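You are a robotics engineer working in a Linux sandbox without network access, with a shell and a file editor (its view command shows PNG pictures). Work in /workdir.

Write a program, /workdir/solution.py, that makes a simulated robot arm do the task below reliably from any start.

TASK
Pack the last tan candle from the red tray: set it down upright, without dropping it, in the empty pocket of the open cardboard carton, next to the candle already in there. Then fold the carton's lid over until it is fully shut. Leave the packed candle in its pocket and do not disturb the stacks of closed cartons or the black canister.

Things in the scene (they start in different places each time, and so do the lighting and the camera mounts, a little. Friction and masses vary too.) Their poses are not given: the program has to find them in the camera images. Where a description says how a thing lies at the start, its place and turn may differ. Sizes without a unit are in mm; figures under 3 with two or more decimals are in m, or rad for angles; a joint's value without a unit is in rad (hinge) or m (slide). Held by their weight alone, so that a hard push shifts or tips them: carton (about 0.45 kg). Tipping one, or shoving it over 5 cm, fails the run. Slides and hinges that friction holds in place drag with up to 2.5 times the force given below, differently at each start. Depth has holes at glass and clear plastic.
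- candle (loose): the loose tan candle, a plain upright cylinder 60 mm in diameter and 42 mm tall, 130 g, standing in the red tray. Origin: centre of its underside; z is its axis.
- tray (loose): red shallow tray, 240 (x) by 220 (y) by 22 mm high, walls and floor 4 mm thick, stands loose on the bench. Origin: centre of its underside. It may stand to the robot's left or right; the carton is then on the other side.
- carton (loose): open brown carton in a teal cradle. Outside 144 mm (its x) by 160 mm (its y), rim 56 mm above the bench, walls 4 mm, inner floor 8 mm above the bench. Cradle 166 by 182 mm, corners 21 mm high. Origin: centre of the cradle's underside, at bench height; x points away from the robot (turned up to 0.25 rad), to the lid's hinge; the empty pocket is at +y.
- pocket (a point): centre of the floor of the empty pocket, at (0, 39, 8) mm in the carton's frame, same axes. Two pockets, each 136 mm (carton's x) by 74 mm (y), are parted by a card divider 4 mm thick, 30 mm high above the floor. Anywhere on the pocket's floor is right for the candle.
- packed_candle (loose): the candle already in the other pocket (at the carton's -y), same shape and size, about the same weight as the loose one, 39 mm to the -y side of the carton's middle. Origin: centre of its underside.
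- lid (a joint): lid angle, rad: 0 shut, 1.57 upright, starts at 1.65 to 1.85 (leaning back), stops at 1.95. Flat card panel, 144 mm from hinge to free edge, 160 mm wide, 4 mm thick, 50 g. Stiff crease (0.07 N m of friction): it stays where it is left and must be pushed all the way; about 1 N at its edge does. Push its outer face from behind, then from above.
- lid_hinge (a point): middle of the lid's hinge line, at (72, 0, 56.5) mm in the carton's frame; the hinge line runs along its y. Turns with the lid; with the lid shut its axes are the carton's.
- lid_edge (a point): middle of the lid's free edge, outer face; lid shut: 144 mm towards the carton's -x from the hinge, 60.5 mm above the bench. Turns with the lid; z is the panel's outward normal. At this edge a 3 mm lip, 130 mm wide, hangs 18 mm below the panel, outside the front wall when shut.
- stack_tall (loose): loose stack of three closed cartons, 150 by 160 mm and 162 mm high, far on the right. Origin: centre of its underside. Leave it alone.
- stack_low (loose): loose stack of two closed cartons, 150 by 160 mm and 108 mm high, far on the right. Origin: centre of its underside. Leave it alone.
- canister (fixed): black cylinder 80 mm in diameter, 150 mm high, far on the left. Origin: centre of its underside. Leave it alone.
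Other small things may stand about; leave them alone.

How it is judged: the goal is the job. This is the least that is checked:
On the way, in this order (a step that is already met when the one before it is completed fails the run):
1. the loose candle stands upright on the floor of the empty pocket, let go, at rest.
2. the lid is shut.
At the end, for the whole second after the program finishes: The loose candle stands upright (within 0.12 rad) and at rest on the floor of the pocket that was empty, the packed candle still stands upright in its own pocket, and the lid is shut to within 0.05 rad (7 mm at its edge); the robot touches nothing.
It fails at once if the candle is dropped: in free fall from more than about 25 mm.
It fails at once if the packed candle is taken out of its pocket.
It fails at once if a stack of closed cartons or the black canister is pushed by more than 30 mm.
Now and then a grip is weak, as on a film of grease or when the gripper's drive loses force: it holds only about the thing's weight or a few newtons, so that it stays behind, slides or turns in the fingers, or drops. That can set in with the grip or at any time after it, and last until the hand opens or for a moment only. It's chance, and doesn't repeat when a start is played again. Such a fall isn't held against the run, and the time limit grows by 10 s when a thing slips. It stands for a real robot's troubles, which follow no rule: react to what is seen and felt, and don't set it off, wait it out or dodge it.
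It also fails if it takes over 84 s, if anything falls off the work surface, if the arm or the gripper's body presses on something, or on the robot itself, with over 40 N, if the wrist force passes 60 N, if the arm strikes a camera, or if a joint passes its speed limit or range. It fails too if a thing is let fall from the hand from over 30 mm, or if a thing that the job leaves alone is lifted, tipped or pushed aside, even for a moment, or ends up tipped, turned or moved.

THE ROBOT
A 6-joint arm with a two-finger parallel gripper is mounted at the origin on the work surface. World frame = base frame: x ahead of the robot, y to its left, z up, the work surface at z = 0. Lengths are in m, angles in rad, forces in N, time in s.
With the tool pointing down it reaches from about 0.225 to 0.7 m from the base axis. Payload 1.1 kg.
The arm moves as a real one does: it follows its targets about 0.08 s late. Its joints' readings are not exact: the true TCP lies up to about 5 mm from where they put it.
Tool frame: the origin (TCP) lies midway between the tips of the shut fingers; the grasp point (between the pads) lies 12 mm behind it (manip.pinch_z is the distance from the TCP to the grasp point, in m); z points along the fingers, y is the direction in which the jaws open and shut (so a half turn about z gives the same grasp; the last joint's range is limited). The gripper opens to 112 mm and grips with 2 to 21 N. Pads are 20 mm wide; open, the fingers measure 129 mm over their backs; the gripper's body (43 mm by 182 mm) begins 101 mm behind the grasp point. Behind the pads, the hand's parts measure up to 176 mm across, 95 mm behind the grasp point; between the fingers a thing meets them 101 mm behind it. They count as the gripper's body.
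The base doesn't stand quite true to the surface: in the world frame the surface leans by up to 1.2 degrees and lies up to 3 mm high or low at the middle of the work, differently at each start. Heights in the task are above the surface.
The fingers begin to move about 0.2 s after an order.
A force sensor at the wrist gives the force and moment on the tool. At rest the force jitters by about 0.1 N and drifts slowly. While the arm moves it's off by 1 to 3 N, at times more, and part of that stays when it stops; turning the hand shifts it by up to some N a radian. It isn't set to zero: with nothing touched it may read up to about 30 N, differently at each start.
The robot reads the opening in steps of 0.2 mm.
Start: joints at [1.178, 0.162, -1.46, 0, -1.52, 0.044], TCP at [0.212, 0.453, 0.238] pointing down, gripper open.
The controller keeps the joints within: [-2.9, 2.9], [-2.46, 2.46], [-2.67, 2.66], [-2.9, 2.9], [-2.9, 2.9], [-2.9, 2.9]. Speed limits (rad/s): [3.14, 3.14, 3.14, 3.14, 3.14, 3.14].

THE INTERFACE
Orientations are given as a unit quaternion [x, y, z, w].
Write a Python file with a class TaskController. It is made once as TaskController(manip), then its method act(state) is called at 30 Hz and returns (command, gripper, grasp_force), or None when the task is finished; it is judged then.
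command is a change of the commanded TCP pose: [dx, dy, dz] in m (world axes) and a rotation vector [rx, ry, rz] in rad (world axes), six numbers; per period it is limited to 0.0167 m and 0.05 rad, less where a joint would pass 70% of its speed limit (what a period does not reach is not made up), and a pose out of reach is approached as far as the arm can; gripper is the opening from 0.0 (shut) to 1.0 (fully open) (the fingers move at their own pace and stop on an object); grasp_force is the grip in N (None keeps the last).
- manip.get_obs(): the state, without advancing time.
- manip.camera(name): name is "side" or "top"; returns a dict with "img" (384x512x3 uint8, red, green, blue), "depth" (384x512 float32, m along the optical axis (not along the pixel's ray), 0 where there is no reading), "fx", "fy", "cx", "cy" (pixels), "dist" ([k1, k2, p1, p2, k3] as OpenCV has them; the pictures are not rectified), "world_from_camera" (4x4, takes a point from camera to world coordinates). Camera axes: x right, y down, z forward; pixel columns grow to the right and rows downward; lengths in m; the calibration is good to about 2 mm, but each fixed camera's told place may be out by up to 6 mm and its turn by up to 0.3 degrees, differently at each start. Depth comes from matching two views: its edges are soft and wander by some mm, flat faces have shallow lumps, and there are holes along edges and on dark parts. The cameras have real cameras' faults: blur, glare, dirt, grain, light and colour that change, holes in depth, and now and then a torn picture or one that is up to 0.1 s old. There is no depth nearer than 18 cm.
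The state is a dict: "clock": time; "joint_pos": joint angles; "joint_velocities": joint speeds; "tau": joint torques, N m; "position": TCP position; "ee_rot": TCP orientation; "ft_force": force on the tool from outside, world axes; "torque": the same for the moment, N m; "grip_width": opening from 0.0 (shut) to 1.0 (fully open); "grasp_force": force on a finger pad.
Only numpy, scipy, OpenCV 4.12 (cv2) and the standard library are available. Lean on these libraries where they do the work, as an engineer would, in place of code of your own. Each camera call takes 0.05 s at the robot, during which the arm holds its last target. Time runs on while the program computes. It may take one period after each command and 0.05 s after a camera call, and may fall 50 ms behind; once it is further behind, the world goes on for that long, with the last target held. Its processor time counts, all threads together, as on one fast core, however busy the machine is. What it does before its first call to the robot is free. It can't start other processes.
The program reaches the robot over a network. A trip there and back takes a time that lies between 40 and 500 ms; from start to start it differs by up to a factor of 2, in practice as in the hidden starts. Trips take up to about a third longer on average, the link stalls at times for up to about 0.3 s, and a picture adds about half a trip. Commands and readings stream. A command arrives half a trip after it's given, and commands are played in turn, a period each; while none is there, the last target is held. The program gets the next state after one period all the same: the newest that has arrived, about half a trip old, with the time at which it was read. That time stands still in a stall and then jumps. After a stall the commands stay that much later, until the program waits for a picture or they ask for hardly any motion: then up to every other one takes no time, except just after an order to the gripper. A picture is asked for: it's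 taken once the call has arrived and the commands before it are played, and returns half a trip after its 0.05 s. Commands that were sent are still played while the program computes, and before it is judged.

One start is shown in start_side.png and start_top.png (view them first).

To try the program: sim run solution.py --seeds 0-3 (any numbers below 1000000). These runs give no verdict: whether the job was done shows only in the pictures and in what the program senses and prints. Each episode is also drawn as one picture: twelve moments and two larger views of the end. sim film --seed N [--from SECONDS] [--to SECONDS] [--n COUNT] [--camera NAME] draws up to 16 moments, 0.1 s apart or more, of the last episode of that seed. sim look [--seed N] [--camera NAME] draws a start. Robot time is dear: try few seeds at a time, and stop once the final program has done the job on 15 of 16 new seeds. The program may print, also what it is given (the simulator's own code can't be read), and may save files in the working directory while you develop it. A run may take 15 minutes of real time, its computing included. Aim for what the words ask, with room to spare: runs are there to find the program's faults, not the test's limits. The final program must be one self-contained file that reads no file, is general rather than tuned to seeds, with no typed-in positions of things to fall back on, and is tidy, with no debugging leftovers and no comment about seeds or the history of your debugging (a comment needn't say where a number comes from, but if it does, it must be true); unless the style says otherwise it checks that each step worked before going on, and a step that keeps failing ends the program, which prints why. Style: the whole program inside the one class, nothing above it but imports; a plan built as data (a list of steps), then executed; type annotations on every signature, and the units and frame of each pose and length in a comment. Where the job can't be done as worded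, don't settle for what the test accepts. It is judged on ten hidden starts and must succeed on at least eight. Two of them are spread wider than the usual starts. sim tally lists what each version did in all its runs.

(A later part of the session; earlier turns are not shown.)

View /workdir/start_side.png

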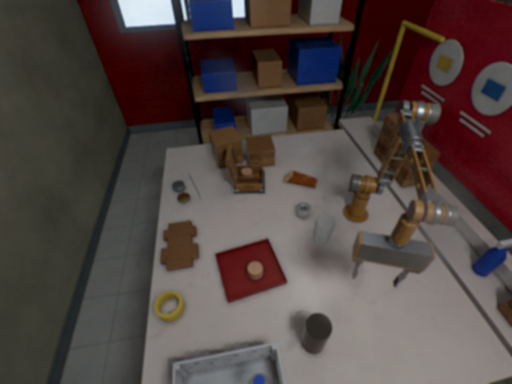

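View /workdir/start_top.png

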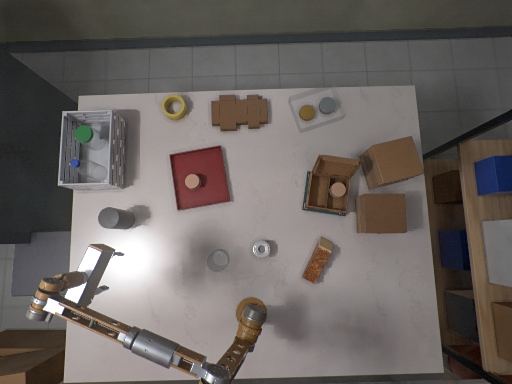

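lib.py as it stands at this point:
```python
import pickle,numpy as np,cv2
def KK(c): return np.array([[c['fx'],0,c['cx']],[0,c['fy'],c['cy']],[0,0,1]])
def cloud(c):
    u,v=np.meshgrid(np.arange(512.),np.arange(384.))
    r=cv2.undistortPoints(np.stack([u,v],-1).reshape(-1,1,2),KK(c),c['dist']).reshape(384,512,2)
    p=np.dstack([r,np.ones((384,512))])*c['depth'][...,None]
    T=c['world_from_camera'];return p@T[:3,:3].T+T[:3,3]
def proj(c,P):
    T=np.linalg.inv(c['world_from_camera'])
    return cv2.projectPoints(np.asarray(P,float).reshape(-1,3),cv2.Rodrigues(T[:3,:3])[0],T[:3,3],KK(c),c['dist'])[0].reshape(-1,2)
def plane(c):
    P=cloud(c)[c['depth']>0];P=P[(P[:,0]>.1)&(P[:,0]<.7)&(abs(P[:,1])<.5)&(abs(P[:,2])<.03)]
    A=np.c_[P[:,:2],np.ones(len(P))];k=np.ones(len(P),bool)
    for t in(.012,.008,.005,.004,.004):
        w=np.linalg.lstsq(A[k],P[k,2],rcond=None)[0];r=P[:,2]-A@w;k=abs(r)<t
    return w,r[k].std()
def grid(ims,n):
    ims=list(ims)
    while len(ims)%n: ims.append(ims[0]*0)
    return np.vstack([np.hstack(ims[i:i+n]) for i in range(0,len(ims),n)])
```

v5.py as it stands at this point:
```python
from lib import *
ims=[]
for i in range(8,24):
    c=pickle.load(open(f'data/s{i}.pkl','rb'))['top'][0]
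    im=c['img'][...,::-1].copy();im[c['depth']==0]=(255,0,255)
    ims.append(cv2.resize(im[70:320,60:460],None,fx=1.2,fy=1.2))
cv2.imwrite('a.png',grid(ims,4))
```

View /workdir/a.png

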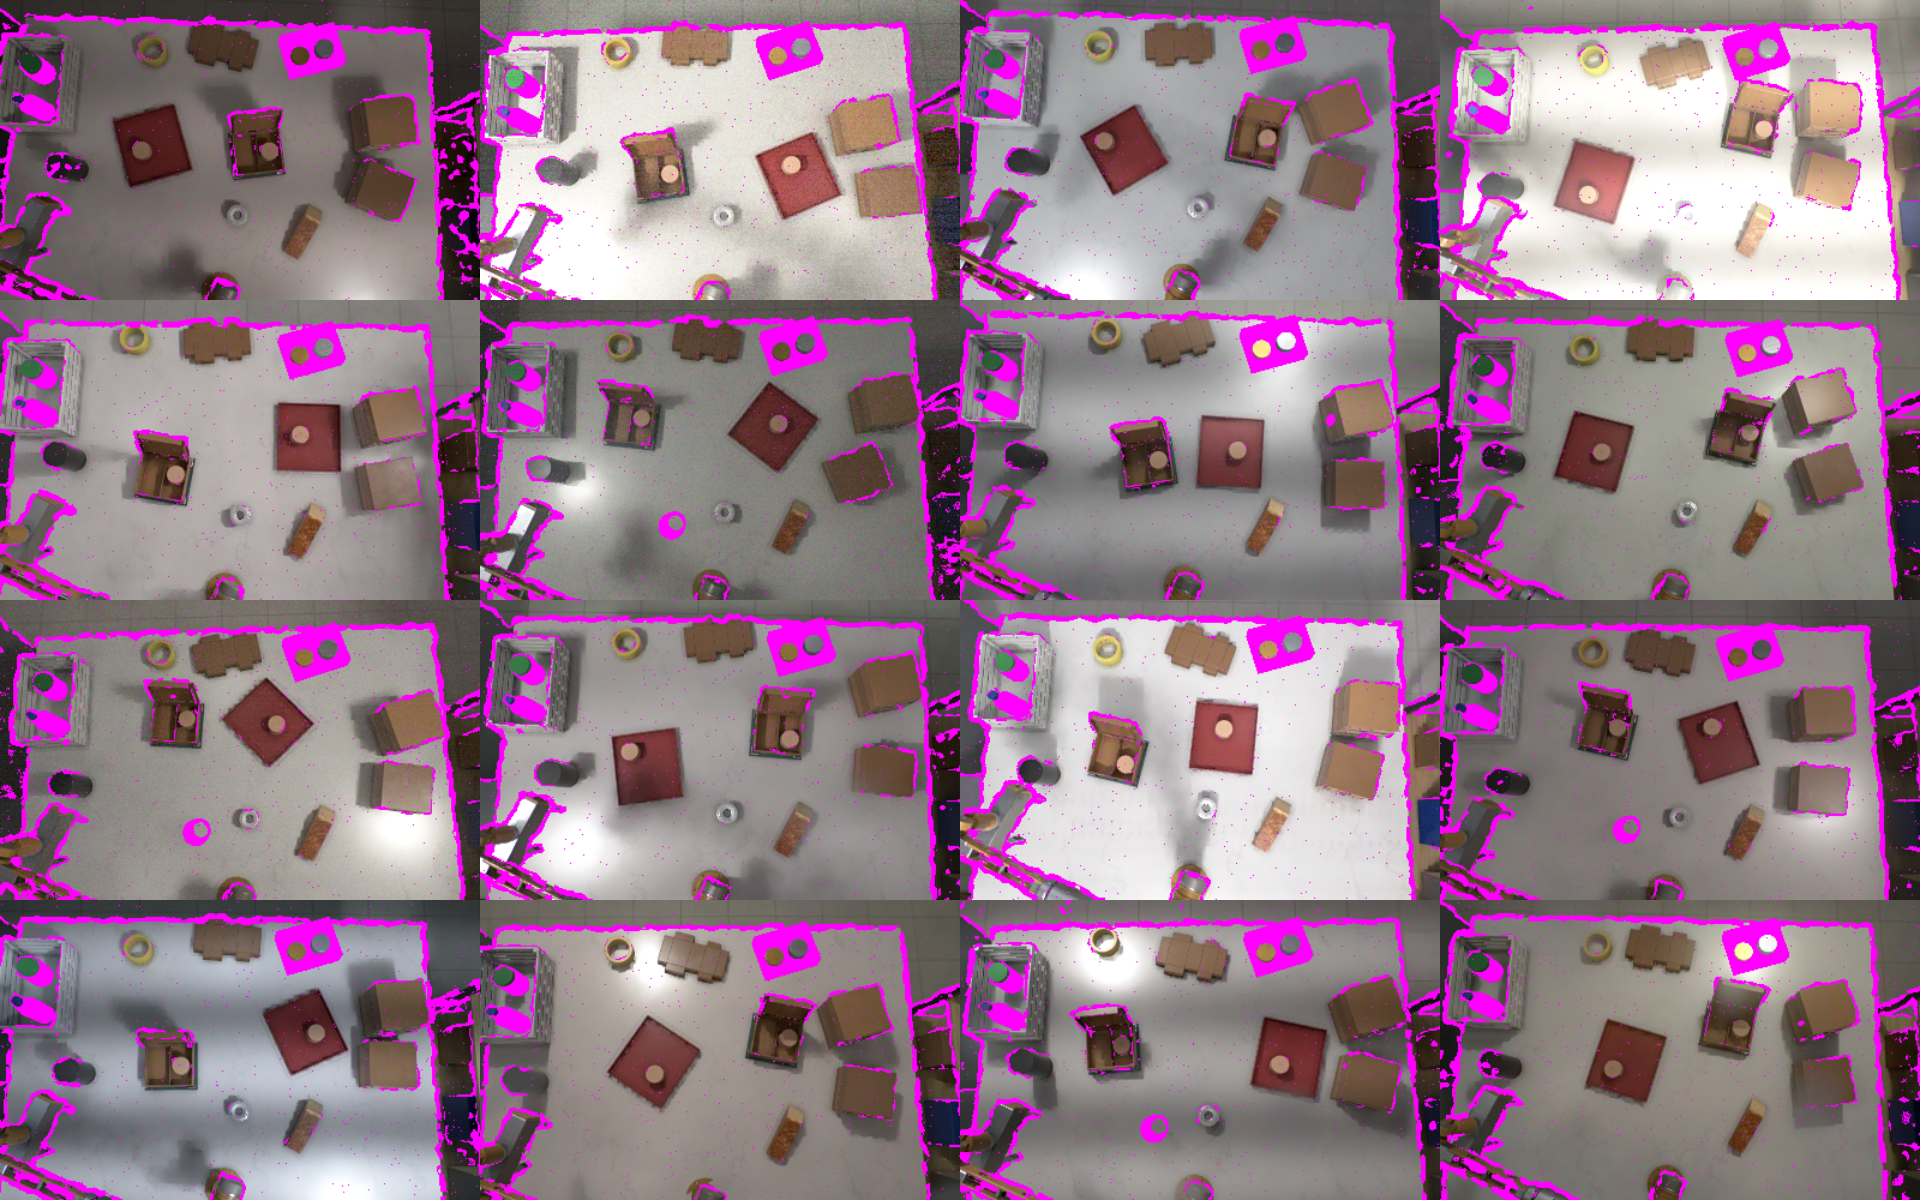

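```bash
cd /workdir; cat > solution.py <<'E'
from collections.abc import Callable, Generator, Sequence
from typing import Any

import cv2
import numpy as np
from scipy import ndimage, optimize
from scipy.spatial import cKDTree
from scipy.spatial.transform import Rotation


class TaskController:
    """Packs the loose candle into the carton's empty pocket, then folds the lid shut.

    Units: m, rad, N and s throughout. Frames:
      world   the robot's base frame, in which it is read and commanded.
      bench   the world as the top camera sees it, levelled so that the bench is z = 0.
      carton  origin under the cradle's centre, x towards the hinge, z up.
      hand    the tool's axes, with the origin at the grasp point.
    A hand pose is [x, y, z, heading, lean]: the grasp point (m, bench frame), the direction
    in which the hand's body leans (rad about bench z, from bench x) and how far it leans
    from the vertical (rad). The jaws are always level and square to the heading.
    A carton pose is [x, y, yaw, lid angle] (m and rad, bench frame).

    The candle is held with the hand leaning over the carton's +y wall. That keeps the wide
    gripper body beside the open lid, and lets the camera see the candle in the fingers.
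    """

    PERIOD = 1 / 30                  # s

    CANDLE_RADIUS = 0.030            # m
    CANDLE_HEIGHT = 0.042            # m
    TRAY_RIM = 0.022                 # m, bench z
    CARTON_HALF = (0.072, 0.080)     # m, carton x and y
    CARTON_RIM = 0.056               # m, carton z
    POCKET = (0.0, 0.039, 0.008)     # m, carton frame: centre of the empty pocket's floor
    HINGE = (0.072, 0.0, 0.0565)     # m, carton frame
    LID_LENGTH = 0.144               # m, hinge to free edge
    LID_THICKNESS = 0.004            # m

    FULL_OPENING = 0.112             # m between the pads
    FINGER_HALF_WIDTH = 0.010        # m, hand x
    FINGER_THICKNESS = 0.0085        # m, hand y
    BODY_HALF = (0.0215, 0.091)      # m, hand x and y
    BODY_FRONT = -0.095              # m, hand z
    BODY_BACK = -0.1755              # m, hand z
    WRIST = -0.304                   # m, hand z
    SHOULDER = (0.0, 0.0, 0.197)     # m, world frame
    WRIST_REACH = (0.26, 0.79)       # m from the shoulder

    LEAN = 0.70                      # rad, while the candle is handled
    GRASP_HEIGHT = 0.029             # m, grasp point above the candle's underside
    PICK_OPENING = 0.082             # m between the pads
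    RELEASE_OPENING = 0.072          # m between the pads
    GRIP_FORCE = 21.0                # N
    PLACE_X = -0.010                 # m, carton x at which the candle is set down
    CARRY_HEIGHT = 0.078             # m, bench z of the carried candle's underside
    TRAVEL_HEIGHT = 0.25             # m, bench z of the grasp point: clears everything
    PUSH_RADIUS = 0.118              # m from the hinge, where the fingertips push the lid
    PUSH_LEAN = -0.30                # rad: fingers pointing outwards, to reach behind the lid

    def __init__(self, manip: Any) -> None:
        self.manip = manip
        self.state: dict[str, Any] = {}
        self.trip = 0.1                                  # s, network round trip
        self.opening = self.FULL_OPENING                 # m, as ordered
        self.pose = np.zeros(5)                          # hand pose, as ordered
        self.sent_position = np.zeros(3)                 # m, world frame: TCP as ordered
        self.sent_rotation = Rotation.identity()         # world from tool, as ordered
        self.level = Rotation.identity()                 # world from bench
        self.bench_origin = np.zeros(3)                  # m, world frame
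        self.hand_offset = np.zeros(3)                   # m, world frame: read less seen
        self.camera: dict[str, Any] = {}                 # calibration of the top camera
        self.image = np.zeros((0, 0, 3), np.float32)     # last picture, white-balanced RGB
        self.cloud = np.zeros((0, 0, 3), np.float32)     # m, bench frame, by pixel; NaN in holes
        self.background = np.zeros((0, 0), np.float32)   # m, bench z by pixel, less the candle
        self.obstacles = np.zeros((0, 3))                # m, bench frame
        self.tray = np.zeros((4, 2), np.float32)         # m, bench frame: corners of the rim
        self.carton = np.zeros(4)                        # carton pose
        self.candle: np.ndarray | None = None            # m, bench frame: centre of its top

        # Each step returns None once it has checked that it worked, or else the reason
        # why not; the plan then goes on at "on_failure", until the step has used its tries.
        self.plan: list[dict[str, Any]] = [
            {"name": "survey", "do": self._survey, "on_failure": "survey", "tries": 4},
            {"name": "register", "do": self._register, "on_failure": "register", "tries": 3},
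            {"name": "pick", "do": self._pick, "on_failure": "inspect", "tries": 4},
            {"name": "carry", "do": self._carry, "on_failure": "inspect", "tries": 4},
            {"name": "align", "do": self._align, "on_failure": "inspect", "tries": 3},
            {"name": "lower", "do": self._lower, "on_failure": "align", "tries": 3},
            {"name": "release", "do": self._release, "on_failure": "release", "tries": 3},
            {"name": "inspect", "do": self._inspect, "on_failure": "pick", "tries": 5},
            {"name": "fold", "do": self._fold, "on_failure": "confirm", "tries": 4},
            {"name": "confirm", "do": self._confirm, "on_failure": "fold", "tries": 3},
        ]
        self.commands = self._execute()

    def act(self, state: dict[str, Any]) -> tuple[np.ndarray, float, float] | None:
        self.state = state
        command = next(self.commands, None)
        if command is None:
            return None
        return command, self.opening / self.FULL_OPENING, self.GRIP_FORCE

    def _execute(self) -> Generator[np.ndarray, None, None]:
        """Runs the plan, yielding one TCP command (m and rad, world axes) per period."""
        names = [step["name"] for step in self.plan]
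        failures = dict.fromkeys(names, 0)
        index = 0
        while index < len(self.plan):
            step = self.plan[index]
            reason = yield from step["do"]()
            if reason is None:
                index += 1
                continue
            failures[step["name"]] += 1
            print(f"{self.state['clock']:.1f} s: step '{step['name']}' failed: {reason}.")
            if failures[step["name"]] >= step["tries"]:
                print(f"Giving up: '{step['name']}' has failed {step['tries']} times.")
                return
            index = names.index(step["on_failure"])
        print("Done: the candle is packed and the lid is shut.")

    # ------------------------------------------------------------------ steps

    def _survey(self) -> Generator[np.ndarray, None, str | None]:
        """Finds the bench, the tray, the candle, the carton and whatever is in the way."""
        yield np.zeros(6)
        self._look()
        self._adopt_reading()
        if not self._find_tray():
            return "no red tray in sight"
        self.candle = self._find_candle(self._within(self.tray.mean(axis=0), 0.15))
        if self.candle is None:
            return "no candle in the tray"
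        if not self._find_carton():
            return "no open carton with a candle in it in sight"
        self._map_surroundings()
        return None

    def _register(self) -> Generator[np.ndarray, None, str | None]:
        """Shows the hand to the camera, to learn by how much the two disagree."""
        self.opening = self.PICK_OPENING
        for share in (1.0, 0.8):
            yield from self._travel(
                np.r_[share * self.candle[:2], self.TRAVEL_HEIGHT, np.pi / 2, self.LEAN])
            self._look()
            if self._measure_hand_offset():
                return None
        return "the camera cannot make out the gripper's body"

    def _pick(self) -> Generator[np.ndarray, None, str | None]:
        """Comes down around the candle and grips it."""
        if self.candle is None:
            return "there is no standing candle to pick"
        grasp = self._choose_grasp()
        if grasp is None:
            return "there is no room for the hand around the candle"
        self.opening = self.PICK_OPENING
        yield from self._travel(self._at_height(grasp, grasp[2] + 0.045))
        if (yield from self._feel_down(grasp[2], speed=0.05, limit=7.0)):
            return "the fingers met something on the way down"
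        yield from self._settle()
        yield from self._set_jaws(0.0)
        if not self._holding():
            return "the fingers did not close on the candle"
        return None

    def _carry(self) -> Generator[np.ndarray, None, str | None]:
        """Lifts the candle and takes it, as low as is safe, to above the empty pocket."""
        route, _ = self._choose_route(self.pose, self._obstacle_tree())
        yield from self._follow(route, speed=0.18, stop=self._lost_hold)
        yield from self._arrive()
        return None if self._holding() else "the candle slipped out of the fingers"

    def _align(self) -> Generator[np.ndarray, None, str | None]:
        """Moves the held candle until the camera sees it over the middle of the pocket."""
        target = self._from_carton([self.PLACE_X, self.POCKET[1], 0.0])  # m, bench frame
        for _ in range(4):
            if not self._holding():
                return "the candle slipped out of the fingers"
            self._look()
            self._measure_hand_offset()
            self.candle = self._held_candle()
            shift = (target - self.candle)[:2]  # m, bench frame
            if np.linalg.norm(shift) < 0.0015:
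                return None
            yield from self._follow([self.pose + np.r_[shift, 0, 0, 0]], speed=0.05)
            yield from self._settle()
        return None if np.linalg.norm(shift) < 0.005 else "the candle will not line up"

    def _lower(self) -> Generator[np.ndarray, None, str | None]:
        """Lowers the candle until the wrist feels the pocket's floor."""
        hover = self.pose
        # m, bench z of the grasp point once the candle stands on the floor
        floor = hover[2] - (self.candle[2] - self.CANDLE_HEIGHT - self.POCKET[2])
        touched = yield from self._feel_down(floor + 0.007, speed=0.045, limit=7.0)
        if not touched:
            yield from self._settle()
            touched = yield from self._feel_down(floor - 0.008, speed=0.010, limit=2.5)
        if self.pose[2] < floor + 0.009:
            return None
        yield from self._follow([hover], speed=0.08)
        yield from self._settle()
        return "the candle met something above the pocket's floor"

    def _release(self) -> Generator[np.ndarray, None, str | None]:
        """Opens the fingers as far as the pocket allows."""
        yield from self._set_jaws(self.RELEASE_OPENING)
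        return None if self._gap() > self.RELEASE_OPENING - 0.004 else "the fingers did not open"

    def _inspect(self) -> Generator[np.ndarray, None, str | None]:
        """Withdraws the hand, finds the candle and checks that both stand in their pockets."""
        released = self.opening == self.RELEASE_OPENING
        places = [self.carton[:2]] if released else [self.carton[:2], *self.tray]
        yield from self._stand_aside(places)
        for _ in range(3):
            self._look()
            carton_found = self._find_carton()
            self.candle = self._find_candle(self.cloud[..., 2] > self.background + 0.015)
            if carton_found and self.candle is not None:
                break
        if not carton_found:
            return "the open carton with its packed candle is no longer in sight"
        if self.candle is None:
            return "the candle is nowhere to be seen standing"
        x, y, top = self._to_carton(self.candle) - self.POCKET  # m from the pocket's centre
        if abs(x) > 0.045 or abs(y) > 0.012 or abs(top - self.CANDLE_HEIGHT) > 0.007:
            return "the candle is not on the pocket's floor"
        return None

    def _fold(self) -> Generator[np.ndarray, None, str | None]:
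        """Sweeps the shut fingertips round the hinge behind the lid, then presses it home."""
        self.opening = 0.0
        lid = self.carton[3]
        behind = self._push_pose(lid, standoff=0.030)
        yield from self._travel(behind)
        sweep = [self._push_pose(angle) for angle in np.linspace(max(lid, 0.1), 0.1, 16)]
        if (yield from self._follow(sweep, speed=0.07, stop=self._force_watch(10.0))):
            return "the lid is blocked"
        yield from self._settle()
        if not (yield from self._feel_down(self._push_pose(0.0)[2] - 0.008, speed=0.012, limit=5.0)):
            return "the lid did not come down on the rim"
        return None

    def _confirm(self) -> Generator[np.ndarray, None, str | None]:
        """Withdraws the hand and checks that the lid lies shut."""
        yield from self._stand_aside([self.carton[:2]])
        self._look()
        angle = self._measure_lid()
        if angle is None:
            return "the lid is not in sight"
        self.carton[3] = angle
        return None if angle < 0.035 else f"the lid is still open by {angle:.2f} rad"

    # --------------------------------------------------------------- planning

    def _choose_grasp(self) -> np.ndarray | None:
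        """The hand pose for gripping the candle that has room and needs the least turning."""
        tree = self._obstacle_tree()
        point = self.candle - [0, 0, self.CANDLE_HEIGHT - self.GRASP_HEIGHT]  # m, bench frame
        # Leaning back towards the base is left out: it lines the hand up with the forearm.
        headings = np.arctan2(point[1], point[0]) + np.linspace(-2.2, 2.2, 23)
        best, best_room = None, 0.4
        for heading in headings[np.argsort(abs(headings - self._place_heading()))]:
            grasp = np.r_[point, heading, self.LEAN]
            descent = [self._at_height(grasp, self.TRAVEL_HEIGHT), grasp]
            # Room as a share of what is wanted: 8 mm at the fingers, 25 mm at the body.
            room = self._clearance(descent, self._finger_points(), tree) / 0.008
            if room > best_room:
                room = min(room, self._clearance(descent, self._body_points(), tree) / 0.025)
            if room > best_room:
                room = min(room, self._choose_route(grasp, tree)[1])
            if room >= 1:
                return grasp
            if room > best_room:
                best, best_room = grasp, room
        return best

    def _choose_route(self, grasp: np.ndarray, tree: cKDTree) -> tuple[list[np.ndarray], float]:
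        """Hand poses from the grasp to above the pocket, and their share of the room wanted."""
        turn = [self._place_heading(), self.LEAN]
        low = self.CARRY_HEIGHT + self.GRASP_HEIGHT  # m, bench z of the grasp point
        hover = np.r_[self._from_carton([self.PLACE_X, self.POCKET[1], low]), turn]
        side = self._to_carton(grasp[:3])[1]  # m, carton y
        # Coming from -y, the body has to pass in front of the lid: m, carton x.
        lane = self.PLACE_X if side > 0 else -0.055
        entry = self._from_carton([lane, np.clip(side, self.POCKET[1] + 0.01, 0.14), 0.0])[:2]
        corner = self._from_carton([lane, side, 0.0])[:2]
        midway = (corner + entry) / 2
        detours = [[], [(corner, turn)], [(corner, grasp[3:]), (corner, turn)],
                   [(midway, grasp[3:])]]
        best, best_room = [], -np.inf
        for height in (max(low, grasp[2] + 0.03), 0.16, self.TRAVEL_HEIGHT):
            for detour in detours:
                route = [self._at_height(grasp, height)]
                route += [np.r_[place, height, angles] for place, angles in [*detour, (entry, turn)]]
                room = min(self._clearance(route, self._body_points(), tree) / 0.020,
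                           self._clearance(route, self._candle_points(), tree) / 0.015)
                if room >= 1:
                    return [*route, self._at_height(hover, height), hover], room
                if room > best_room:
                    best, best_room = [*route, self._at_height(hover, height), hover], room
        return best, best_room

    def _place_heading(self) -> float:
        """Heading (rad, bench frame) at which the hand leans towards the carton's +y."""
        return self.carton[2] + np.pi / 2

    def _push_pose(self, angle: float, standoff: float = 0.0) -> np.ndarray:
        """Hand pose with the fingertips `standoff` (m) off the outside of the lid at `angle`."""
        turn = [self.carton[2], self.PUSH_LEAN * np.clip(angle, 0.2, 1.0)]
        contact = self._from_carton(
            self._lid_point(angle, self.PUSH_RADIUS, 0.0, self.LID_THICKNESS + standoff))
        tip_edge = [-self.FINGER_HALF_WIDTH, 0.0, self.manip.pinch_z]  # m, hand frame
        return np.r_[contact - self._orientation(turn).apply(tip_edge), turn]

    def _clearance(self, route: list[np.ndarray], points: np.ndarray, tree: cKDTree) -> float:
        """Least distance (m) to an obstacle of `points` (m, hand frame); 0 if out of reach."""
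        poses = self._resample(route, step=0.012, turn_step=0.08)
        turns = self._orientation(poses[:, 3:])
        reach = np.linalg.norm(poses[:, :3] + turns.apply([0, 0, self.WRIST]) - self.SHOULDER, axis=1)
        if reach.min() < self.WRIST_REACH[0] or reach.max() > self.WRIST_REACH[1]:
            return 0.0
        swept = points @ turns.as_matrix().transpose(0, 2, 1) + poses[:, None, :3]
        return min(0.03, tree.query(swept.reshape(-1, 3), distance_upper_bound=0.03)[0].min())

    def _obstacle_tree(self) -> cKDTree:
        """Points (m, bench frame) on the surroundings, the tray's rim, the carton and its lid."""
        (hx, hy), rim, lid = self.CARTON_HALF, self.CARTON_RIM, self.carton[3]
        outlines = [[[hx, hy, rim], [-hx, hy, rim], [-hx, -hy, rim], [hx, -hy, rim]]]
        for radius in np.linspace(0.016, self.LID_LENGTH, 9):
            outlines.append([self._lid_point(lid, radius, y) for y in (-hy, hy)])
        outlines.append([self._lid_point(lid, self.LID_LENGTH, y, -0.018) for y in (-0.065, 0.065)])
        outlines = [self._from_carton(outline) for outline in outlines]
        outlines.append(np.c_[self.tray, np.full(4, self.TRAY_RIM)])
        edges = [np.linspace(o, np.roll(o, 1, axis=0), 60).reshape(-1, 3) for o in outlines]
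        return cKDTree(np.vstack([self.obstacles, *edges]))

    def _body_points(self) -> np.ndarray:
        """Points (m, hand frame) that fill the gripper's body and the tube behind it."""
        hx, hy = self.BODY_HALF
        return np.vstack([
            self._lattice([-hx, -hy, self.BODY_BACK], [hx, hy, self.BODY_FRONT], (3, 13, 6)),
            self._lattice([-0.025, -0.025, self.WRIST], [0.025, 0.025, self.BODY_BACK], (3, 3, 6))])

    def _finger_points(self) -> np.ndarray:
        """Points (m, hand frame) on the ends of the fingers, opened for the pick."""
        pad, half = self.PICK_OPENING / 2, self.FINGER_HALF_WIDTH
        finger = self._lattice([-half, pad, -0.03],
                               [half, pad + self.FINGER_THICKNESS, self.manip.pinch_z], (5, 3, 9))
        return np.vstack([finger, finger * [1, -1, 1]])

    def _candle_points(self) -> np.ndarray:
        """Points (m, hand frame) on the lower edge of the held candle."""
        edge = Rotation.from_rotvec(np.outer(np.arange(16) * np.pi / 8, [0, 0, 1])).apply(
            [self.CANDLE_RADIUS, 0, -self.GRASP_HEIGHT])
        return self._orientation([0.0, self.LEAN]).inv().apply(edge)

    # ----------------------------------------------------------------- motion

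    def _travel(self, goal: np.ndarray) -> Generator[np.ndarray, None, None]:
        """Takes the empty hand up, over everything and down to the hand pose `goal`."""
        height = self.TRAVEL_HEIGHT
        yield from self._follow(
            [self._at_height(self.pose, height), self._at_height(goal, height), goal], speed=0.25)
        yield from self._arrive()

    def _stand_aside(self, places: list[np.ndarray]) -> Generator[np.ndarray, None, None]:
        """Swings the arm left, out of the camera's view of `places` (m, bench x and y)."""
        bearing = max(np.arctan2(y, x) for x, y in places) + 0.55  # rad about bench z
        radius = 0.45                                              # m from the base axis
        heading = np.clip(self.pose[3], bearing - 1.0, bearing + 2.0)
        lean = self.LEAN / 2 if heading > bearing else 0.0
        yield from self._travel(np.array(
            [radius * np.cos(bearing), radius * np.sin(bearing), self.TRAVEL_HEIGHT, heading, lean]))

    def _follow(self, route: list[np.ndarray], speed: float,
                stop: Callable[[], bool] | None = None) -> Generator[np.ndarray, None, bool]:
        """Moves smoothly through hand poses at `speed` (m/s); True if `stop` cut it short."""
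        poses = self._resample([self.pose, *route], speed * self.PERIOD, 0.9 * self.PERIOD)
        window = np.hanning(15)
        poses = ndimage.convolve1d(np.pad(poses, ((5, 6), (0, 0)), mode="edge"),
                                   window / window.sum(), axis=0, mode="nearest")
        clocks = [-2.0, -1.0]
        for pose in poses:
            # A watched move does not go on blind while the link is stalled.
            while stop is not None and self.state["clock"] == clocks[-2]:
                yield np.zeros(6)
            if stop is not None and stop():
                return True
            clocks.append(self.state["clock"])
            yield self._command(pose)
        return False

    def _feel_down(self, height: float, speed: float,
                   limit: float) -> Generator[np.ndarray, None, bool]:
        """Descends at `speed` (m/s) to `height` (m, bench z); True if it met `limit` (N) first."""
        pressed = self._force_watch(limit)
        if not (yield from self._follow([self._at_height(self.pose, height)], speed, pressed)):
            return False
        touch = self._read_pose()[2]  # m, bench z
        for z in np.linspace(self.pose[2], touch, 4)[1:]:
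            yield self._command(self._at_height(self.pose, z))
        yield from self._settle()
        return True

    def _settle(self) -> Generator[np.ndarray, None, None]:
        """Holds still until the readings show the arm at rest after its last command."""
        played = self.state["clock"] + self.trip + 0.2  # s
        while self.state["clock"] < played or (
                self.state["clock"] < played + 1.0 and abs(self.state["joint_velocities"]).max() > 0.02):
            yield np.zeros(6)

    def _arrive(self) -> Generator[np.ndarray, None, None]:
        """Settles, and makes up whatever the arm fell short of the ordered pose."""
        yield from self._settle()
        goal = self.pose
        error = self._read_pose() - goal
        if np.linalg.norm(error[:3]) > 0.002 or abs(error[3:]).max() > 0.015:
            self._adopt_reading()
            yield from self._follow([goal], speed=0.08)
            yield from self._settle()

    def _set_jaws(self, opening: float) -> Generator[np.ndarray, None, None]:
        """Orders an opening (m) and waits until the fingers have stopped."""
        self.opening = opening
        earliest = self.state["clock"] + self.trip + 0.5  # s
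        gap, since = self._gap(), self.state["clock"]
        while self.state["clock"] < min(max(earliest, since + 0.2), earliest + 1.5):
            yield np.zeros(6)
            if abs(self._gap() - gap) > 0.0005:
                gap, since = self._gap(), self.state["clock"]

    def _command(self, pose: np.ndarray) -> np.ndarray:
        """The TCP command (m and rad, world axes) that takes the ordered hand pose to `pose`."""
        rotation = self.level * self._orientation(pose[3:])
        position = (self.level.apply(pose[:3]) + self.bench_origin + self.hand_offset
                    + rotation.apply([0, 0, self.manip.pinch_z]))
        command = np.r_[position - self.sent_position, (rotation * self.sent_rotation.inv()).as_rotvec()]
        self.pose, self.sent_position, self.sent_rotation = pose, position, rotation
        return command

    def _read_pose(self) -> np.ndarray:
        """The hand pose according to the robot's readings."""
        rotation = Rotation.from_quat(self.state["ee_rot"])
        point = self.state["position"] - rotation.apply([0, 0, self.manip.pinch_z])  # m, world
        heading, lean, _ = (self.level.inv() * rotation).as_euler("ZYX")
        heading = np.unwrap([self.pose[3], heading])[1]
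        return np.r_[self.level.inv().apply(point - self.bench_origin - self.hand_offset), heading, lean]

    def _adopt_reading(self) -> None:
        """Counts further commands from where the resting arm is read to be."""
        self.pose = self._read_pose()
        self.sent_position = np.array(self.state["position"])
        self.sent_rotation = Rotation.from_quat(self.state["ee_rot"])

    def _force_watch(self, limit: float) -> Callable[[], bool]:
        """A test of whether the wrist force has changed by `limit` (N) from what it is now."""
        rest = np.array(self.state["ft_force"])

        def exceeded() -> bool:
            return np.linalg.norm(self.state["ft_force"] - rest) > limit

        return exceeded

    def _gap(self) -> float:
        """Distance between the pads (m)."""
        return self.state["grip_width"] * self.FULL_OPENING

    def _holding(self) -> bool:
        return abs(self._gap() - 2 * self.CANDLE_RADIUS) < 0.008

    def _lost_hold(self) -> bool:
        return not self._holding()

    # ------------------------------------------------------------- perception

    def _look(self) -> None:
        """Renews the picture and the point cloud with the median of three top frames."""
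        frames, clocks = [], []
        for _ in range(3):
            frames.append(self.manip.camera("top"))
            self.state = self.manip.get_obs()
            clocks.append(self.state["clock"])
        self.trip = float(np.clip(np.diff(clocks).min() - 0.05, 0.05, 0.7))
        image = self._median_of_three(*(frame["img"] for frame in frames)).astype(np.float32)
        depth = self._median_of_three(*(frame["depth"] for frame in frames))
        depth = np.where(depth > 0, depth, np.nan)[..., None]  # m along the optical axis
        if not self.camera:
            self._calibrate(frames[0], depth)
        self.cloud = self.camera["rays"] * depth + self.camera["place"]
        grey = np.median(image[::4, ::4][abs(self.cloud[::4, ::4, 2]) < 0.004], axis=0)
        self.image = image * (grey.mean() / grey)

    def _calibrate(self, frame: dict[str, Any], depth: np.ndarray) -> None:
        """Fits the bench's plane to `depth` (m) and expresses the camera in the bench frame."""
        matrix = np.array([[frame["fx"], 0, frame["cx"]], [0, frame["fy"], frame["cy"]], [0, 0, 1]])
        distortion = np.asarray(frame["dist"], float)
        rows, columns = depth.shape[:2]
        pixels = np.dstack(np.meshgrid(np.arange(columns), np.arange(rows))).astype(np.float32)
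        rays = cv2.undistortPoints(pixels.reshape(-1, 1, 2), matrix, distortion).reshape(-1, 2)
        mount = np.asarray(frame["world_from_camera"])
        rays = np.c_[rays, np.ones(len(rays))] @ mount[:3, :3].T
        points = (rays * depth.reshape(-1, 1) + mount[:3, 3])[::3]  # m, world frame
        points = points[(points[:, 0] > 0.1) & (np.hypot(points[:, 0], points[:, 1]) < 0.75)]
        terms, plane = np.c_[points[:, :2], np.ones(len(points))], np.zeros(3)
        for band in (0.03, 0.012, 0.006, 0.004, 0.004):  # m either side of the plane
            near = abs(points[:, 2] - terms @ plane) < band
            plane = np.linalg.lstsq(terms[near], points[near, 2], rcond=None)[0]
        self.level = Rotation.from_rotvec([plane[1], -plane[0], 0.0])
        self.bench_origin = np.array([0.0, 0.0, plane[2]])
        to_bench = self.level.inv()
        self.camera = {
            "matrix": matrix,
            "distortion": distortion,
            "axes": to_bench.as_matrix() @ mount[:3, :3],  # bench from camera
            "place": to_bench.apply(mount[:3, 3] - self.bench_origin).astype(np.float32),  # m, bench
            "rays": to_bench.apply(rays).reshape(rows, columns, 3).astype(np.float32),
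        }

    def _sample(self, picture: np.ndarray, points: np.ndarray) -> np.ndarray:
        """Values of `picture` where a 2-D array of `points` (m, bench frame) shows in it."""
        seen = (points.reshape(-1, 3) - self.camera["place"]) @ self.camera["axes"]
        pixels = cv2.projectPoints(seen, np.zeros(3), np.zeros(3),
                                   self.camera["matrix"], self.camera["distortion"])[0]
        pixels = pixels.reshape(*points.shape[:2], 2).astype(np.float32)
        return cv2.remap(picture, pixels, None, cv2.INTER_CUBIC)

    def _points_at(self, mask: np.ndarray, height: float) -> np.ndarray:
        """Points (m, bench frame) where the masked pixels' rays cross `height` (m, bench z)."""
        rays, place = self.camera["rays"][mask], self.camera["place"]
        return place + rays * (height - place[2]) / rays[:, 2:]

    def _within(self, centre: Sequence[float], radius: float) -> np.ndarray:
        """Mask of the pixels within `radius` (m) of the vertical through `centre` (m, bench)."""
        return np.hypot(self.cloud[..., 0] - centre[0], self.cloud[..., 1] - centre[1]) < radius

    def _find_tray(self) -> bool:
        """Sets the tray's outline from the largest low, red patch."""
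        red, green, blue = cv2.split(cv2.blur(self.image, (3, 3)))
        is_red = (red > 1.15 * green + 4) & (green - blue < 0.3 * (red - green))
        low = abs(self.cloud[..., 2] - 0.01) < 0.02
        patches = self._blobs(is_red & low & self._within((0, 0), 0.85), width=3, least=800)
        if not patches:
            return False
        outline = self._points_at(patches[0], 0.75 * self.TRAY_RIM)[:, :2]
        centre, size, turn = cv2.minAreaRect(outline.astype(np.float32))
        sides = (0.236, 0.216) if size[0] > size[1] else (0.216, 0.236)  # m, mid-wall to mid-wall
        self.tray = cv2.boxPoints((centre, sides, turn))
        return True

    def _find_candle(self, region: np.ndarray) -> np.ndarray | None:
        """Centre of the top (m, bench frame) of a tan candle standing in the masked `region`."""
        height = self.cloud[..., 2]
        best, best_score = None, 0.0
        for blob in self._blobs(region & (height > 0.03) & (height < 0.11), width=7, least=60):
            red, green, blue = np.median(self.image[blob], axis=0)
            points = self.cloud[blob]
            if red < 1.04 * max(green, blue) or np.ptp(points[:, :2], axis=0).max() > 0.09:
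                continue
            top, score = self._fit_candle_top(np.median(points, axis=0))
            if score > best_score:
                best, best_score = top, score
        return best

    def _held_candle(self) -> np.ndarray:
        """Centre of the held candle's top (m, bench frame): as seen, else as it was gripped."""
        gripped = self._read_pose()[:3] + [0, 0, self.CANDLE_HEIGHT - self.GRASP_HEIGHT]
        seen, score = self._fit_candle_top(gripped)
        return seen if score > 0 else gripped

    def _fit_candle_top(self, guess: np.ndarray) -> tuple[np.ndarray, float]:
        """Refines the centre of a candle's top (m, bench frame) by its round outline.

        Also returns a score up to 1 for how round the outline is; 0 if there is no candle.
        """
        heights = self.cloud[self._within(guess, 0.018), 2]
        heights = heights[abs(heights - guess[2]) < 0.025]
        if len(heights) < 15:
            return guess, 0.0
        centre = np.r_[guess[:2], np.median(heights)]
        span = 0.048  # m either way of the guess, sampled at 1 mm
        grid = self._lattice([-span, -span, 0], [span, span, 0], (97, 97, 1)).reshape(97, 97, 3)
        patch = cv2.GaussianBlur(self._sample(self.image, centre + grid), (0, 0), 1.2)
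        along_x, along_y = np.gradient(patch, axis=(0, 1))
        # Edge directions as doubled angles, so that light-on-dark and dark-on-light count alike.
        edges = ((along_x + 1j * along_y) ** 2).sum(axis=2)
        edges /= (abs(edges) + np.median(abs(edges)) + 1e-6) ** 0.7
        spokes = grid[14:-14, 14:-14, 0] + 1j * grid[14:-14, 14:-14, 1]
        band = np.exp(-((abs(spokes) - self.CANDLE_RADIUS + 0.0005) / 0.0015) ** 2)
        ring = band * np.exp(2j * np.angle(spokes))
        match = cv2.matchTemplate(np.dstack([edges.real, edges.imag]).astype(np.float32),
                                  np.dstack([ring.real, ring.imag]).astype(np.float32), cv2.TM_CCORR)
        i, j = np.unravel_index(match.argmax(), match.shape)
        size = len(band)
        score = match[i, j] / ((abs(edges[i:i + size, j:j + size]) * band).sum() + 1e-9)
        return centre + grid[i + size // 2, j + size // 2], (score if score > 0.5 else 0.0)

    def _find_carton(self) -> bool:
        """Sets the carton's pose: roughly from its raised lid, then from its outline."""
        height = self.cloud[..., 2]
        raised = (height > 0.172) & self._within((0, 0), 0.85) & ~self._arm_mask()
        for blob in self._blobs(raised, width=1, least=40):
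            guess = self._carton_from_lid(self.cloud[blob])
            if guess is None:
                continue
            carton = self._fit_carton_outline(guess)
            packed = self._find_packed_candle(carton)
            if packed is not None:
                self.carton = carton
                return True
        return False

    def _carton_from_lid(self, edge: np.ndarray) -> np.ndarray | None:
        """Rough carton pose, if `edge` (m, bench frame) can be the top of the raised lid."""
        middle = edge.mean(axis=0)
        along = np.linalg.svd(edge[:, :2] - middle[:2], full_matrices=False)[2][0]
        yaw = np.arctan(-along[0] / along[1])
        frame = np.r_[middle[:2], yaw, 0.0]
        across = self._to_carton(edge, frame)[:, 1]
        if abs(yaw) > 0.7 or abs(np.ptp(across) - 2 * self.CARTON_HALF[1]) > 0.04:
            return None
        x, y, z = self._to_carton(self.cloud[self._within(middle, 0.09)], frame).T
        panel = (abs(y) < 0.06) & (z > 0.075) & (z < 0.16) & (x < 0.01)
        if panel.sum() < 20:
            return None
        slope, intercept = np.polyfit(z[panel], x[panel], 1)
        hinge_x = intercept + slope * self.HINGE[2]  # m from the edge's middle, along carton x
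        centre = self._from_carton([hinge_x - self.HINGE[0], (across.min() + across.max()) / 2, 0], frame)
        return np.r_[centre[:2], yaw, np.pi / 2 + np.arctan(slope)]

    def _fit_carton_outline(self, guess: np.ndarray) -> np.ndarray:
        """The carton pose near `guess` whose outline best parts brown from its surroundings."""
        (hx, hy), rim = self.CARTON_HALF, self.CARTON_RIM
        red, green, blue = cv2.split(self.image)
        brown = (red - blue) / (red + green + blue + 20)
        eye = self._to_carton(self.camera["place"], guess)  # m, carton frame
        # A wall that faces the camera shows down to the cradle; the others end at the rim.
        front, left, right = (0.005 if facing else rim for facing in (eye[0] < -hx, eye[1] > hy, eye[1] < -hy))
        scale = np.array([0.001, 0.001, 0.01, 0.01])  # m and rad per unit of the search

        def misfit(change: np.ndarray, picture: np.ndarray, reach: float) -> float:
            """How much browner it is `reach` (m) outside the outline than inside."""
            carton = guess + change * scale
            hinge_l, edge_l, edge_r, hinge_r = (
                self._lid_point(carton[3], radius, y, self.LID_THICKNESS / 2)
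                for radius, y in ((0, hy), (self.LID_LENGTH, hy), (self.LID_LENGTH, -hy), (0, -hy)))
            lines = np.array([  # m, carton frame, anticlockwise as seen from above
                [[hx, hy, left], [-hx, hy, left]], [[-hx, hy, front], [-hx, -hy, front]],
                [[-hx, -hy, right], [hx, -hy, right]],
                [hinge_r, edge_r], [edge_r, edge_l], [edge_l, hinge_l]])
            starts, runs = lines[:, 0], lines[:, 1] - lines[:, 0]
            outward = np.cross(runs, eye - starts)
            outward *= reach / np.linalg.norm(outward, axis=1, keepdims=True)
            points = starts + np.linspace(0.12, 0.88, 16)[:, None, None] * runs
            values = self._sample(picture, self._from_carton(
                np.vstack([points + outward, points - outward]), carton))
            return float(values[:16].mean() - values[16:].mean())

        change = np.zeros(4)
        for blur, reach, step in ((2.0, 0.008, 6.0), (0.7, 0.003, 2.0)):  # pixels, m, search units
            change = optimize.minimize(
                misfit, change, (cv2.GaussianBlur(brown, (0, 0), blur), reach), method="Nelder-Mead",
                options={"initial_simplex": change + step * np.eye(5, 4), "xatol": 0.15, "fatol": 1.0}).x
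        return guess + change * scale

    def _find_packed_candle(self, carton: np.ndarray) -> np.ndarray | None:
        """Top centre (m, bench frame) of a candle standing in the -y pocket of `carton`."""
        region = self._within(carton, 0.11)
        x, y, z = self._to_carton(self.cloud[region], carton).T
        region[region] = (abs(x) < 0.064) & (abs(y + self.POCKET[1]) < 0.032) & (z < self.CARTON_RIM)
        return self._find_candle(region)

    def _measure_lid(self) -> float | None:
        """The lid's angle (rad), from the depth of its outer half."""
        points = self._to_carton(self.cloud[self._within(self.carton, 0.16)]) - self.HINGE
        x, y, z = points.T  # m from the hinge, carton axes
        radius = np.hypot(x, z)
        panel = (abs(y) < 0.06) & (radius > 0.08) & (radius < 0.13) & (z > -0.004)
        if panel.sum() < 30:
            return None
        return float(np.median(np.arctan2(z[panel] - self.LID_THICKNESS, -x[panel])))

    def _measure_hand_offset(self) -> bool:
        """Corrects the hand's offset by where the leaning gripper body is seen."""
        pose = self._read_pose()
        turn = self.level.inv() * Rotation.from_quat(self.state["ee_rot"])
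        points = turn.inv().apply(self.cloud[self._within(pose, 0.22)] - pose[:3])  # m, hand frame
        (hx, hy), shift = self.BODY_HALF, np.zeros(3)
        for band in (0.018, 0.008, 0.006):  # m either side of a face
            x, y, z = (points - shift).T
            side = (abs(x + hx) < band) & (abs(z - self.BODY_BACK - 0.036) < 0.02) & (abs(y) < hy + 0.025)
            back = (abs(z - self.BODY_BACK) < band) & (abs(x) < 0.011) & (abs(abs(y) - 0.058) < 0.02)
            if side.sum() < 100 or back.sum() < 15:
                return False
            ends = np.percentile(y[side], [3, 97])
            shift += [np.median(x[side]) + hx, ends.mean(), np.median(z[back]) - self.BODY_BACK]
        if abs(np.ptp(ends) - 0.94 * 2 * hy) > 0.015:
            return False
        self.hand_offset = self.hand_offset - (self.level * turn).apply(shift)
        self._adopt_reading()
        return True

    def _arm_mask(self) -> np.ndarray:
        """Mask of the pixels on and around the raised arm, which is taller than all else."""
        return cv2.dilate((self.cloud[..., 2] > 0.222).astype(np.uint8), np.ones((13, 13))) > 0

    def _map_surroundings(self) -> None:
        """Notes what stands on the bench besides the loose candle."""
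        height = self.cloud[..., 2]
        candle = self._within(self.candle, self.CANDLE_RADIUS + 0.015)
        self.background = np.where(candle | self._arm_mask(), 0.0, np.nan_to_num(height))
        standing = (height > 0.025) & self._within((0, 0), 0.95) & ~candle & ~self._arm_mask()
        points = self.cloud[standing]
        x, y, _ = self._to_carton(points).T
        self.obstacles = points[(abs(x - 0.035) > 0.12) | (abs(y) > 0.1)]

    # --------------------------------------------------------------- geometry

    def _from_carton(self, points: Any, carton: np.ndarray | None = None) -> np.ndarray:
        """Takes points (m) from the carton frame, or that of `carton`, to the bench frame."""
        x, y, yaw, _ = self.carton if carton is None else carton
        return np.asarray(points) @ Rotation.from_rotvec([0, 0, yaw]).as_matrix().T + [x, y, 0]

    def _to_carton(self, points: np.ndarray, carton: np.ndarray | None = None) -> np.ndarray:
        """Takes points (m) from the bench frame to the carton frame, or that of `carton`."""
        x, y, yaw, _ = self.carton if carton is None else carton
        return (points - [x, y, 0]) @ Rotation.from_rotvec([0, 0, yaw]).as_matrix()

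    def _lid_point(self, angle: float, radius: float, y: float, out: float = 0.0) -> np.ndarray:
        """Point (m, carton frame) `radius` from the hinge and `out` from the lid's inner face."""
        cos, sin = np.cos(angle), np.sin(angle)
        return np.add(self.HINGE, [out * sin - radius * cos, y, radius * sin + out * cos])

    @staticmethod
    def _orientation(turn: Any) -> Rotation:
        """Bench-from-hand rotation for [heading, lean] (rad), or for rows of them."""
        return Rotation.from_euler("ZY", turn) * Rotation.from_rotvec([np.pi, 0, 0])

    @staticmethod
    def _at_height(pose: np.ndarray, height: float) -> np.ndarray:
        """The hand pose `pose` with its grasp point at `height` (m, bench z)."""
        return np.r_[pose[:2], height, pose[3:]]

    @staticmethod
    def _resample(route: list[np.ndarray], step: float, turn_step: float) -> np.ndarray:
        """Hand poses along `route`, at most `step` (m) and `turn_step` (rad) apart."""
        legs = np.diff(route, axis=0)
        counts = np.maximum(np.linalg.norm(legs[:, :3], axis=1) / step,
                            np.linalg.norm(legs[:, 3:], axis=1) / turn_step)
        return np.vstack([route[0], *(np.linspace(start, end, int(count) + 2)[1:]
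                                      for start, end, count in zip(route, route[1:], counts))])

    @staticmethod
    def _lattice(low: Sequence[float], high: Sequence[float], counts: Sequence[int]) -> np.ndarray:
        """Evenly spaced points that fill the box from `low` to `high` (m, any one frame)."""
        axes = [np.linspace(*axis) for axis in zip(low, high, counts)]
        return np.stack(np.meshgrid(*axes, indexing="ij"), axis=-1).reshape(-1, 3)

    @staticmethod
    def _median_of_three(a: np.ndarray, b: np.ndarray, c: np.ndarray) -> np.ndarray:
        return np.clip(c, np.minimum(a, b), np.maximum(a, b))

    @staticmethod
    def _blobs(mask: np.ndarray, width: int, least: int) -> list[np.ndarray]:
        """Masks of the patches at least `width` pixels wide and `least` in area, largest first."""
        mask = cv2.morphologyEx(mask.astype(np.uint8), cv2.MORPH_CLOSE,
                                cv2.getStructuringElement(cv2.MORPH_CROSS, (3, 3)))
        mask = cv2.morphologyEx(mask, cv2.MORPH_OPEN,
                                cv2.getStructuringElement(cv2.MORPH_ELLIPSE, (width, width)))
        _, labels, stats, _ = cv2.connectedComponentsWithStats(mask)
        areas = stats[1:, cv2.CC_STAT_AREA]
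        return [labels == i + 1 for i in np.argsort(-areas) if areas[i] >= least]
E
cat > off.py <<'E'
from lib import *
import time,sys,glob
from solution import TaskController as T
np.set_printoptions(precision=3,suppress=True,linewidth=170)
class M:
    pinch_z=.0115
    def __init__(s,d): s.d=d;s.i=0
    def camera(s,n): s.i+=1;return s.d['top'][s.i%3]
    def get_obs(s): return s.d['st']
ims=[];E=[]
for i in range(len(glob.glob('data/s*.pkl'))):
    d=pickle.load(open(f'data/s{i}.pkl','rb'));t=T(M(d));t.state=d['st']
    t0=time.process_time();g=t._survey();next(g)
    try: next(g)
    except StopIteration as e: r=e.value
    t1=time.process_time()
    if r: print(i,r);continue
    gr=t._choose_grasp();t2=time.process_time()
    pk=t._find_packed_candle(t.carton);E.append(t._to_carton(pk)[1]*1e3+39)
    rt,room=t._choose_route(gr,t._obstacle_tree()) if gr is not None else ([np.zeros(5)],0)
    print(i,t.candle,t.carton,'pk',(t._to_carton(pk)*1e3).round(1),'sc %.2f %.2f'%(t._fit_candle_top(t.candle)[1],t._fit_candle_top(pk)[1]),'hd',None if gr is None else round(gr[3]-t._place_heading(),2),len(rt),'%.3f %.2f t %.2f %.2f'%(rt[0][2],room,t1-t0,t2-t1))
    def px(P): return cv2.projectPoints((np.array(P,float).reshape(-1,3)-t.camera['place'])@t.camera['axes'],np.zeros(3),np.zeros(3),t.camera['matrix'],t.camera['distortion'])[0].reshape(-1,2)
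    u,v=px(t._from_carton([.03,0,.06]))[0].astype(int);S=4
    im=cv2.resize(t.image[v-40:v+40,u-40:u+40,::-1].clip(0,255).astype('u1'),None,fx=S,fy=S,interpolation=cv2.INTER_CUBIC)
    def dr(P): cv2.polylines(im,[(((px(P)-[u-40,v-40]+.5)*S-.5)*16).astype('i4')],True,(0,255,0),1,cv2.LINE_AA,4)
    dr(t._from_carton([[.072,.08,.056],[-.072,.08,.056],[-.072,-.08,.056],[.072,-.08,.056]]))
    dr(t._from_carton([t._lid_point(t.carton[3],r,y,.002) for r,y in((0,.08),(.144,.08),(.144,-.08),(0,-.08))]))
    a=np.linspace(0,6.28,30);dr(pk+.03*np.c_[np.cos(a),np.sin(a),0*a]);ims.append(im)
cv2.imwrite('a.png',grid(ims[-24:],6));print(np.mean(E),np.std(E))
E
OMP_NUM_THREADS=1 OPENBLAS_NUM_THREADS=1 python3 off.py
```

View /workdir/a.png

```text
Traceback (most recent call last):
  File "/workdir/off.py", line 14, in <module>
    try: next(g)
         ~~~~^^^
  File "/workdir/solution.py", line 135, in _survey
    if not self._find_carton():
           ~~~~~~~~~~~~~~~~~^^
  File "/workdir/solution.py", line 604, in _find_carton
    guess = self._carton_from_lid(self.cloud[blob])
  File "/workdir/solution.py", line 617, in _carton_from_lid
    along = np.linalg.svd(edge[:, :2] - middle[:2], full_matrices=False)[2][0]
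            ~~~~~~~~~~~~~^^^^^^^^^^^^^^^^^^^^^^^^^^^^^^^^^^^^^^^^^^^^^^^
numpy.linalg.LinAlgError: SVD did not converge
```

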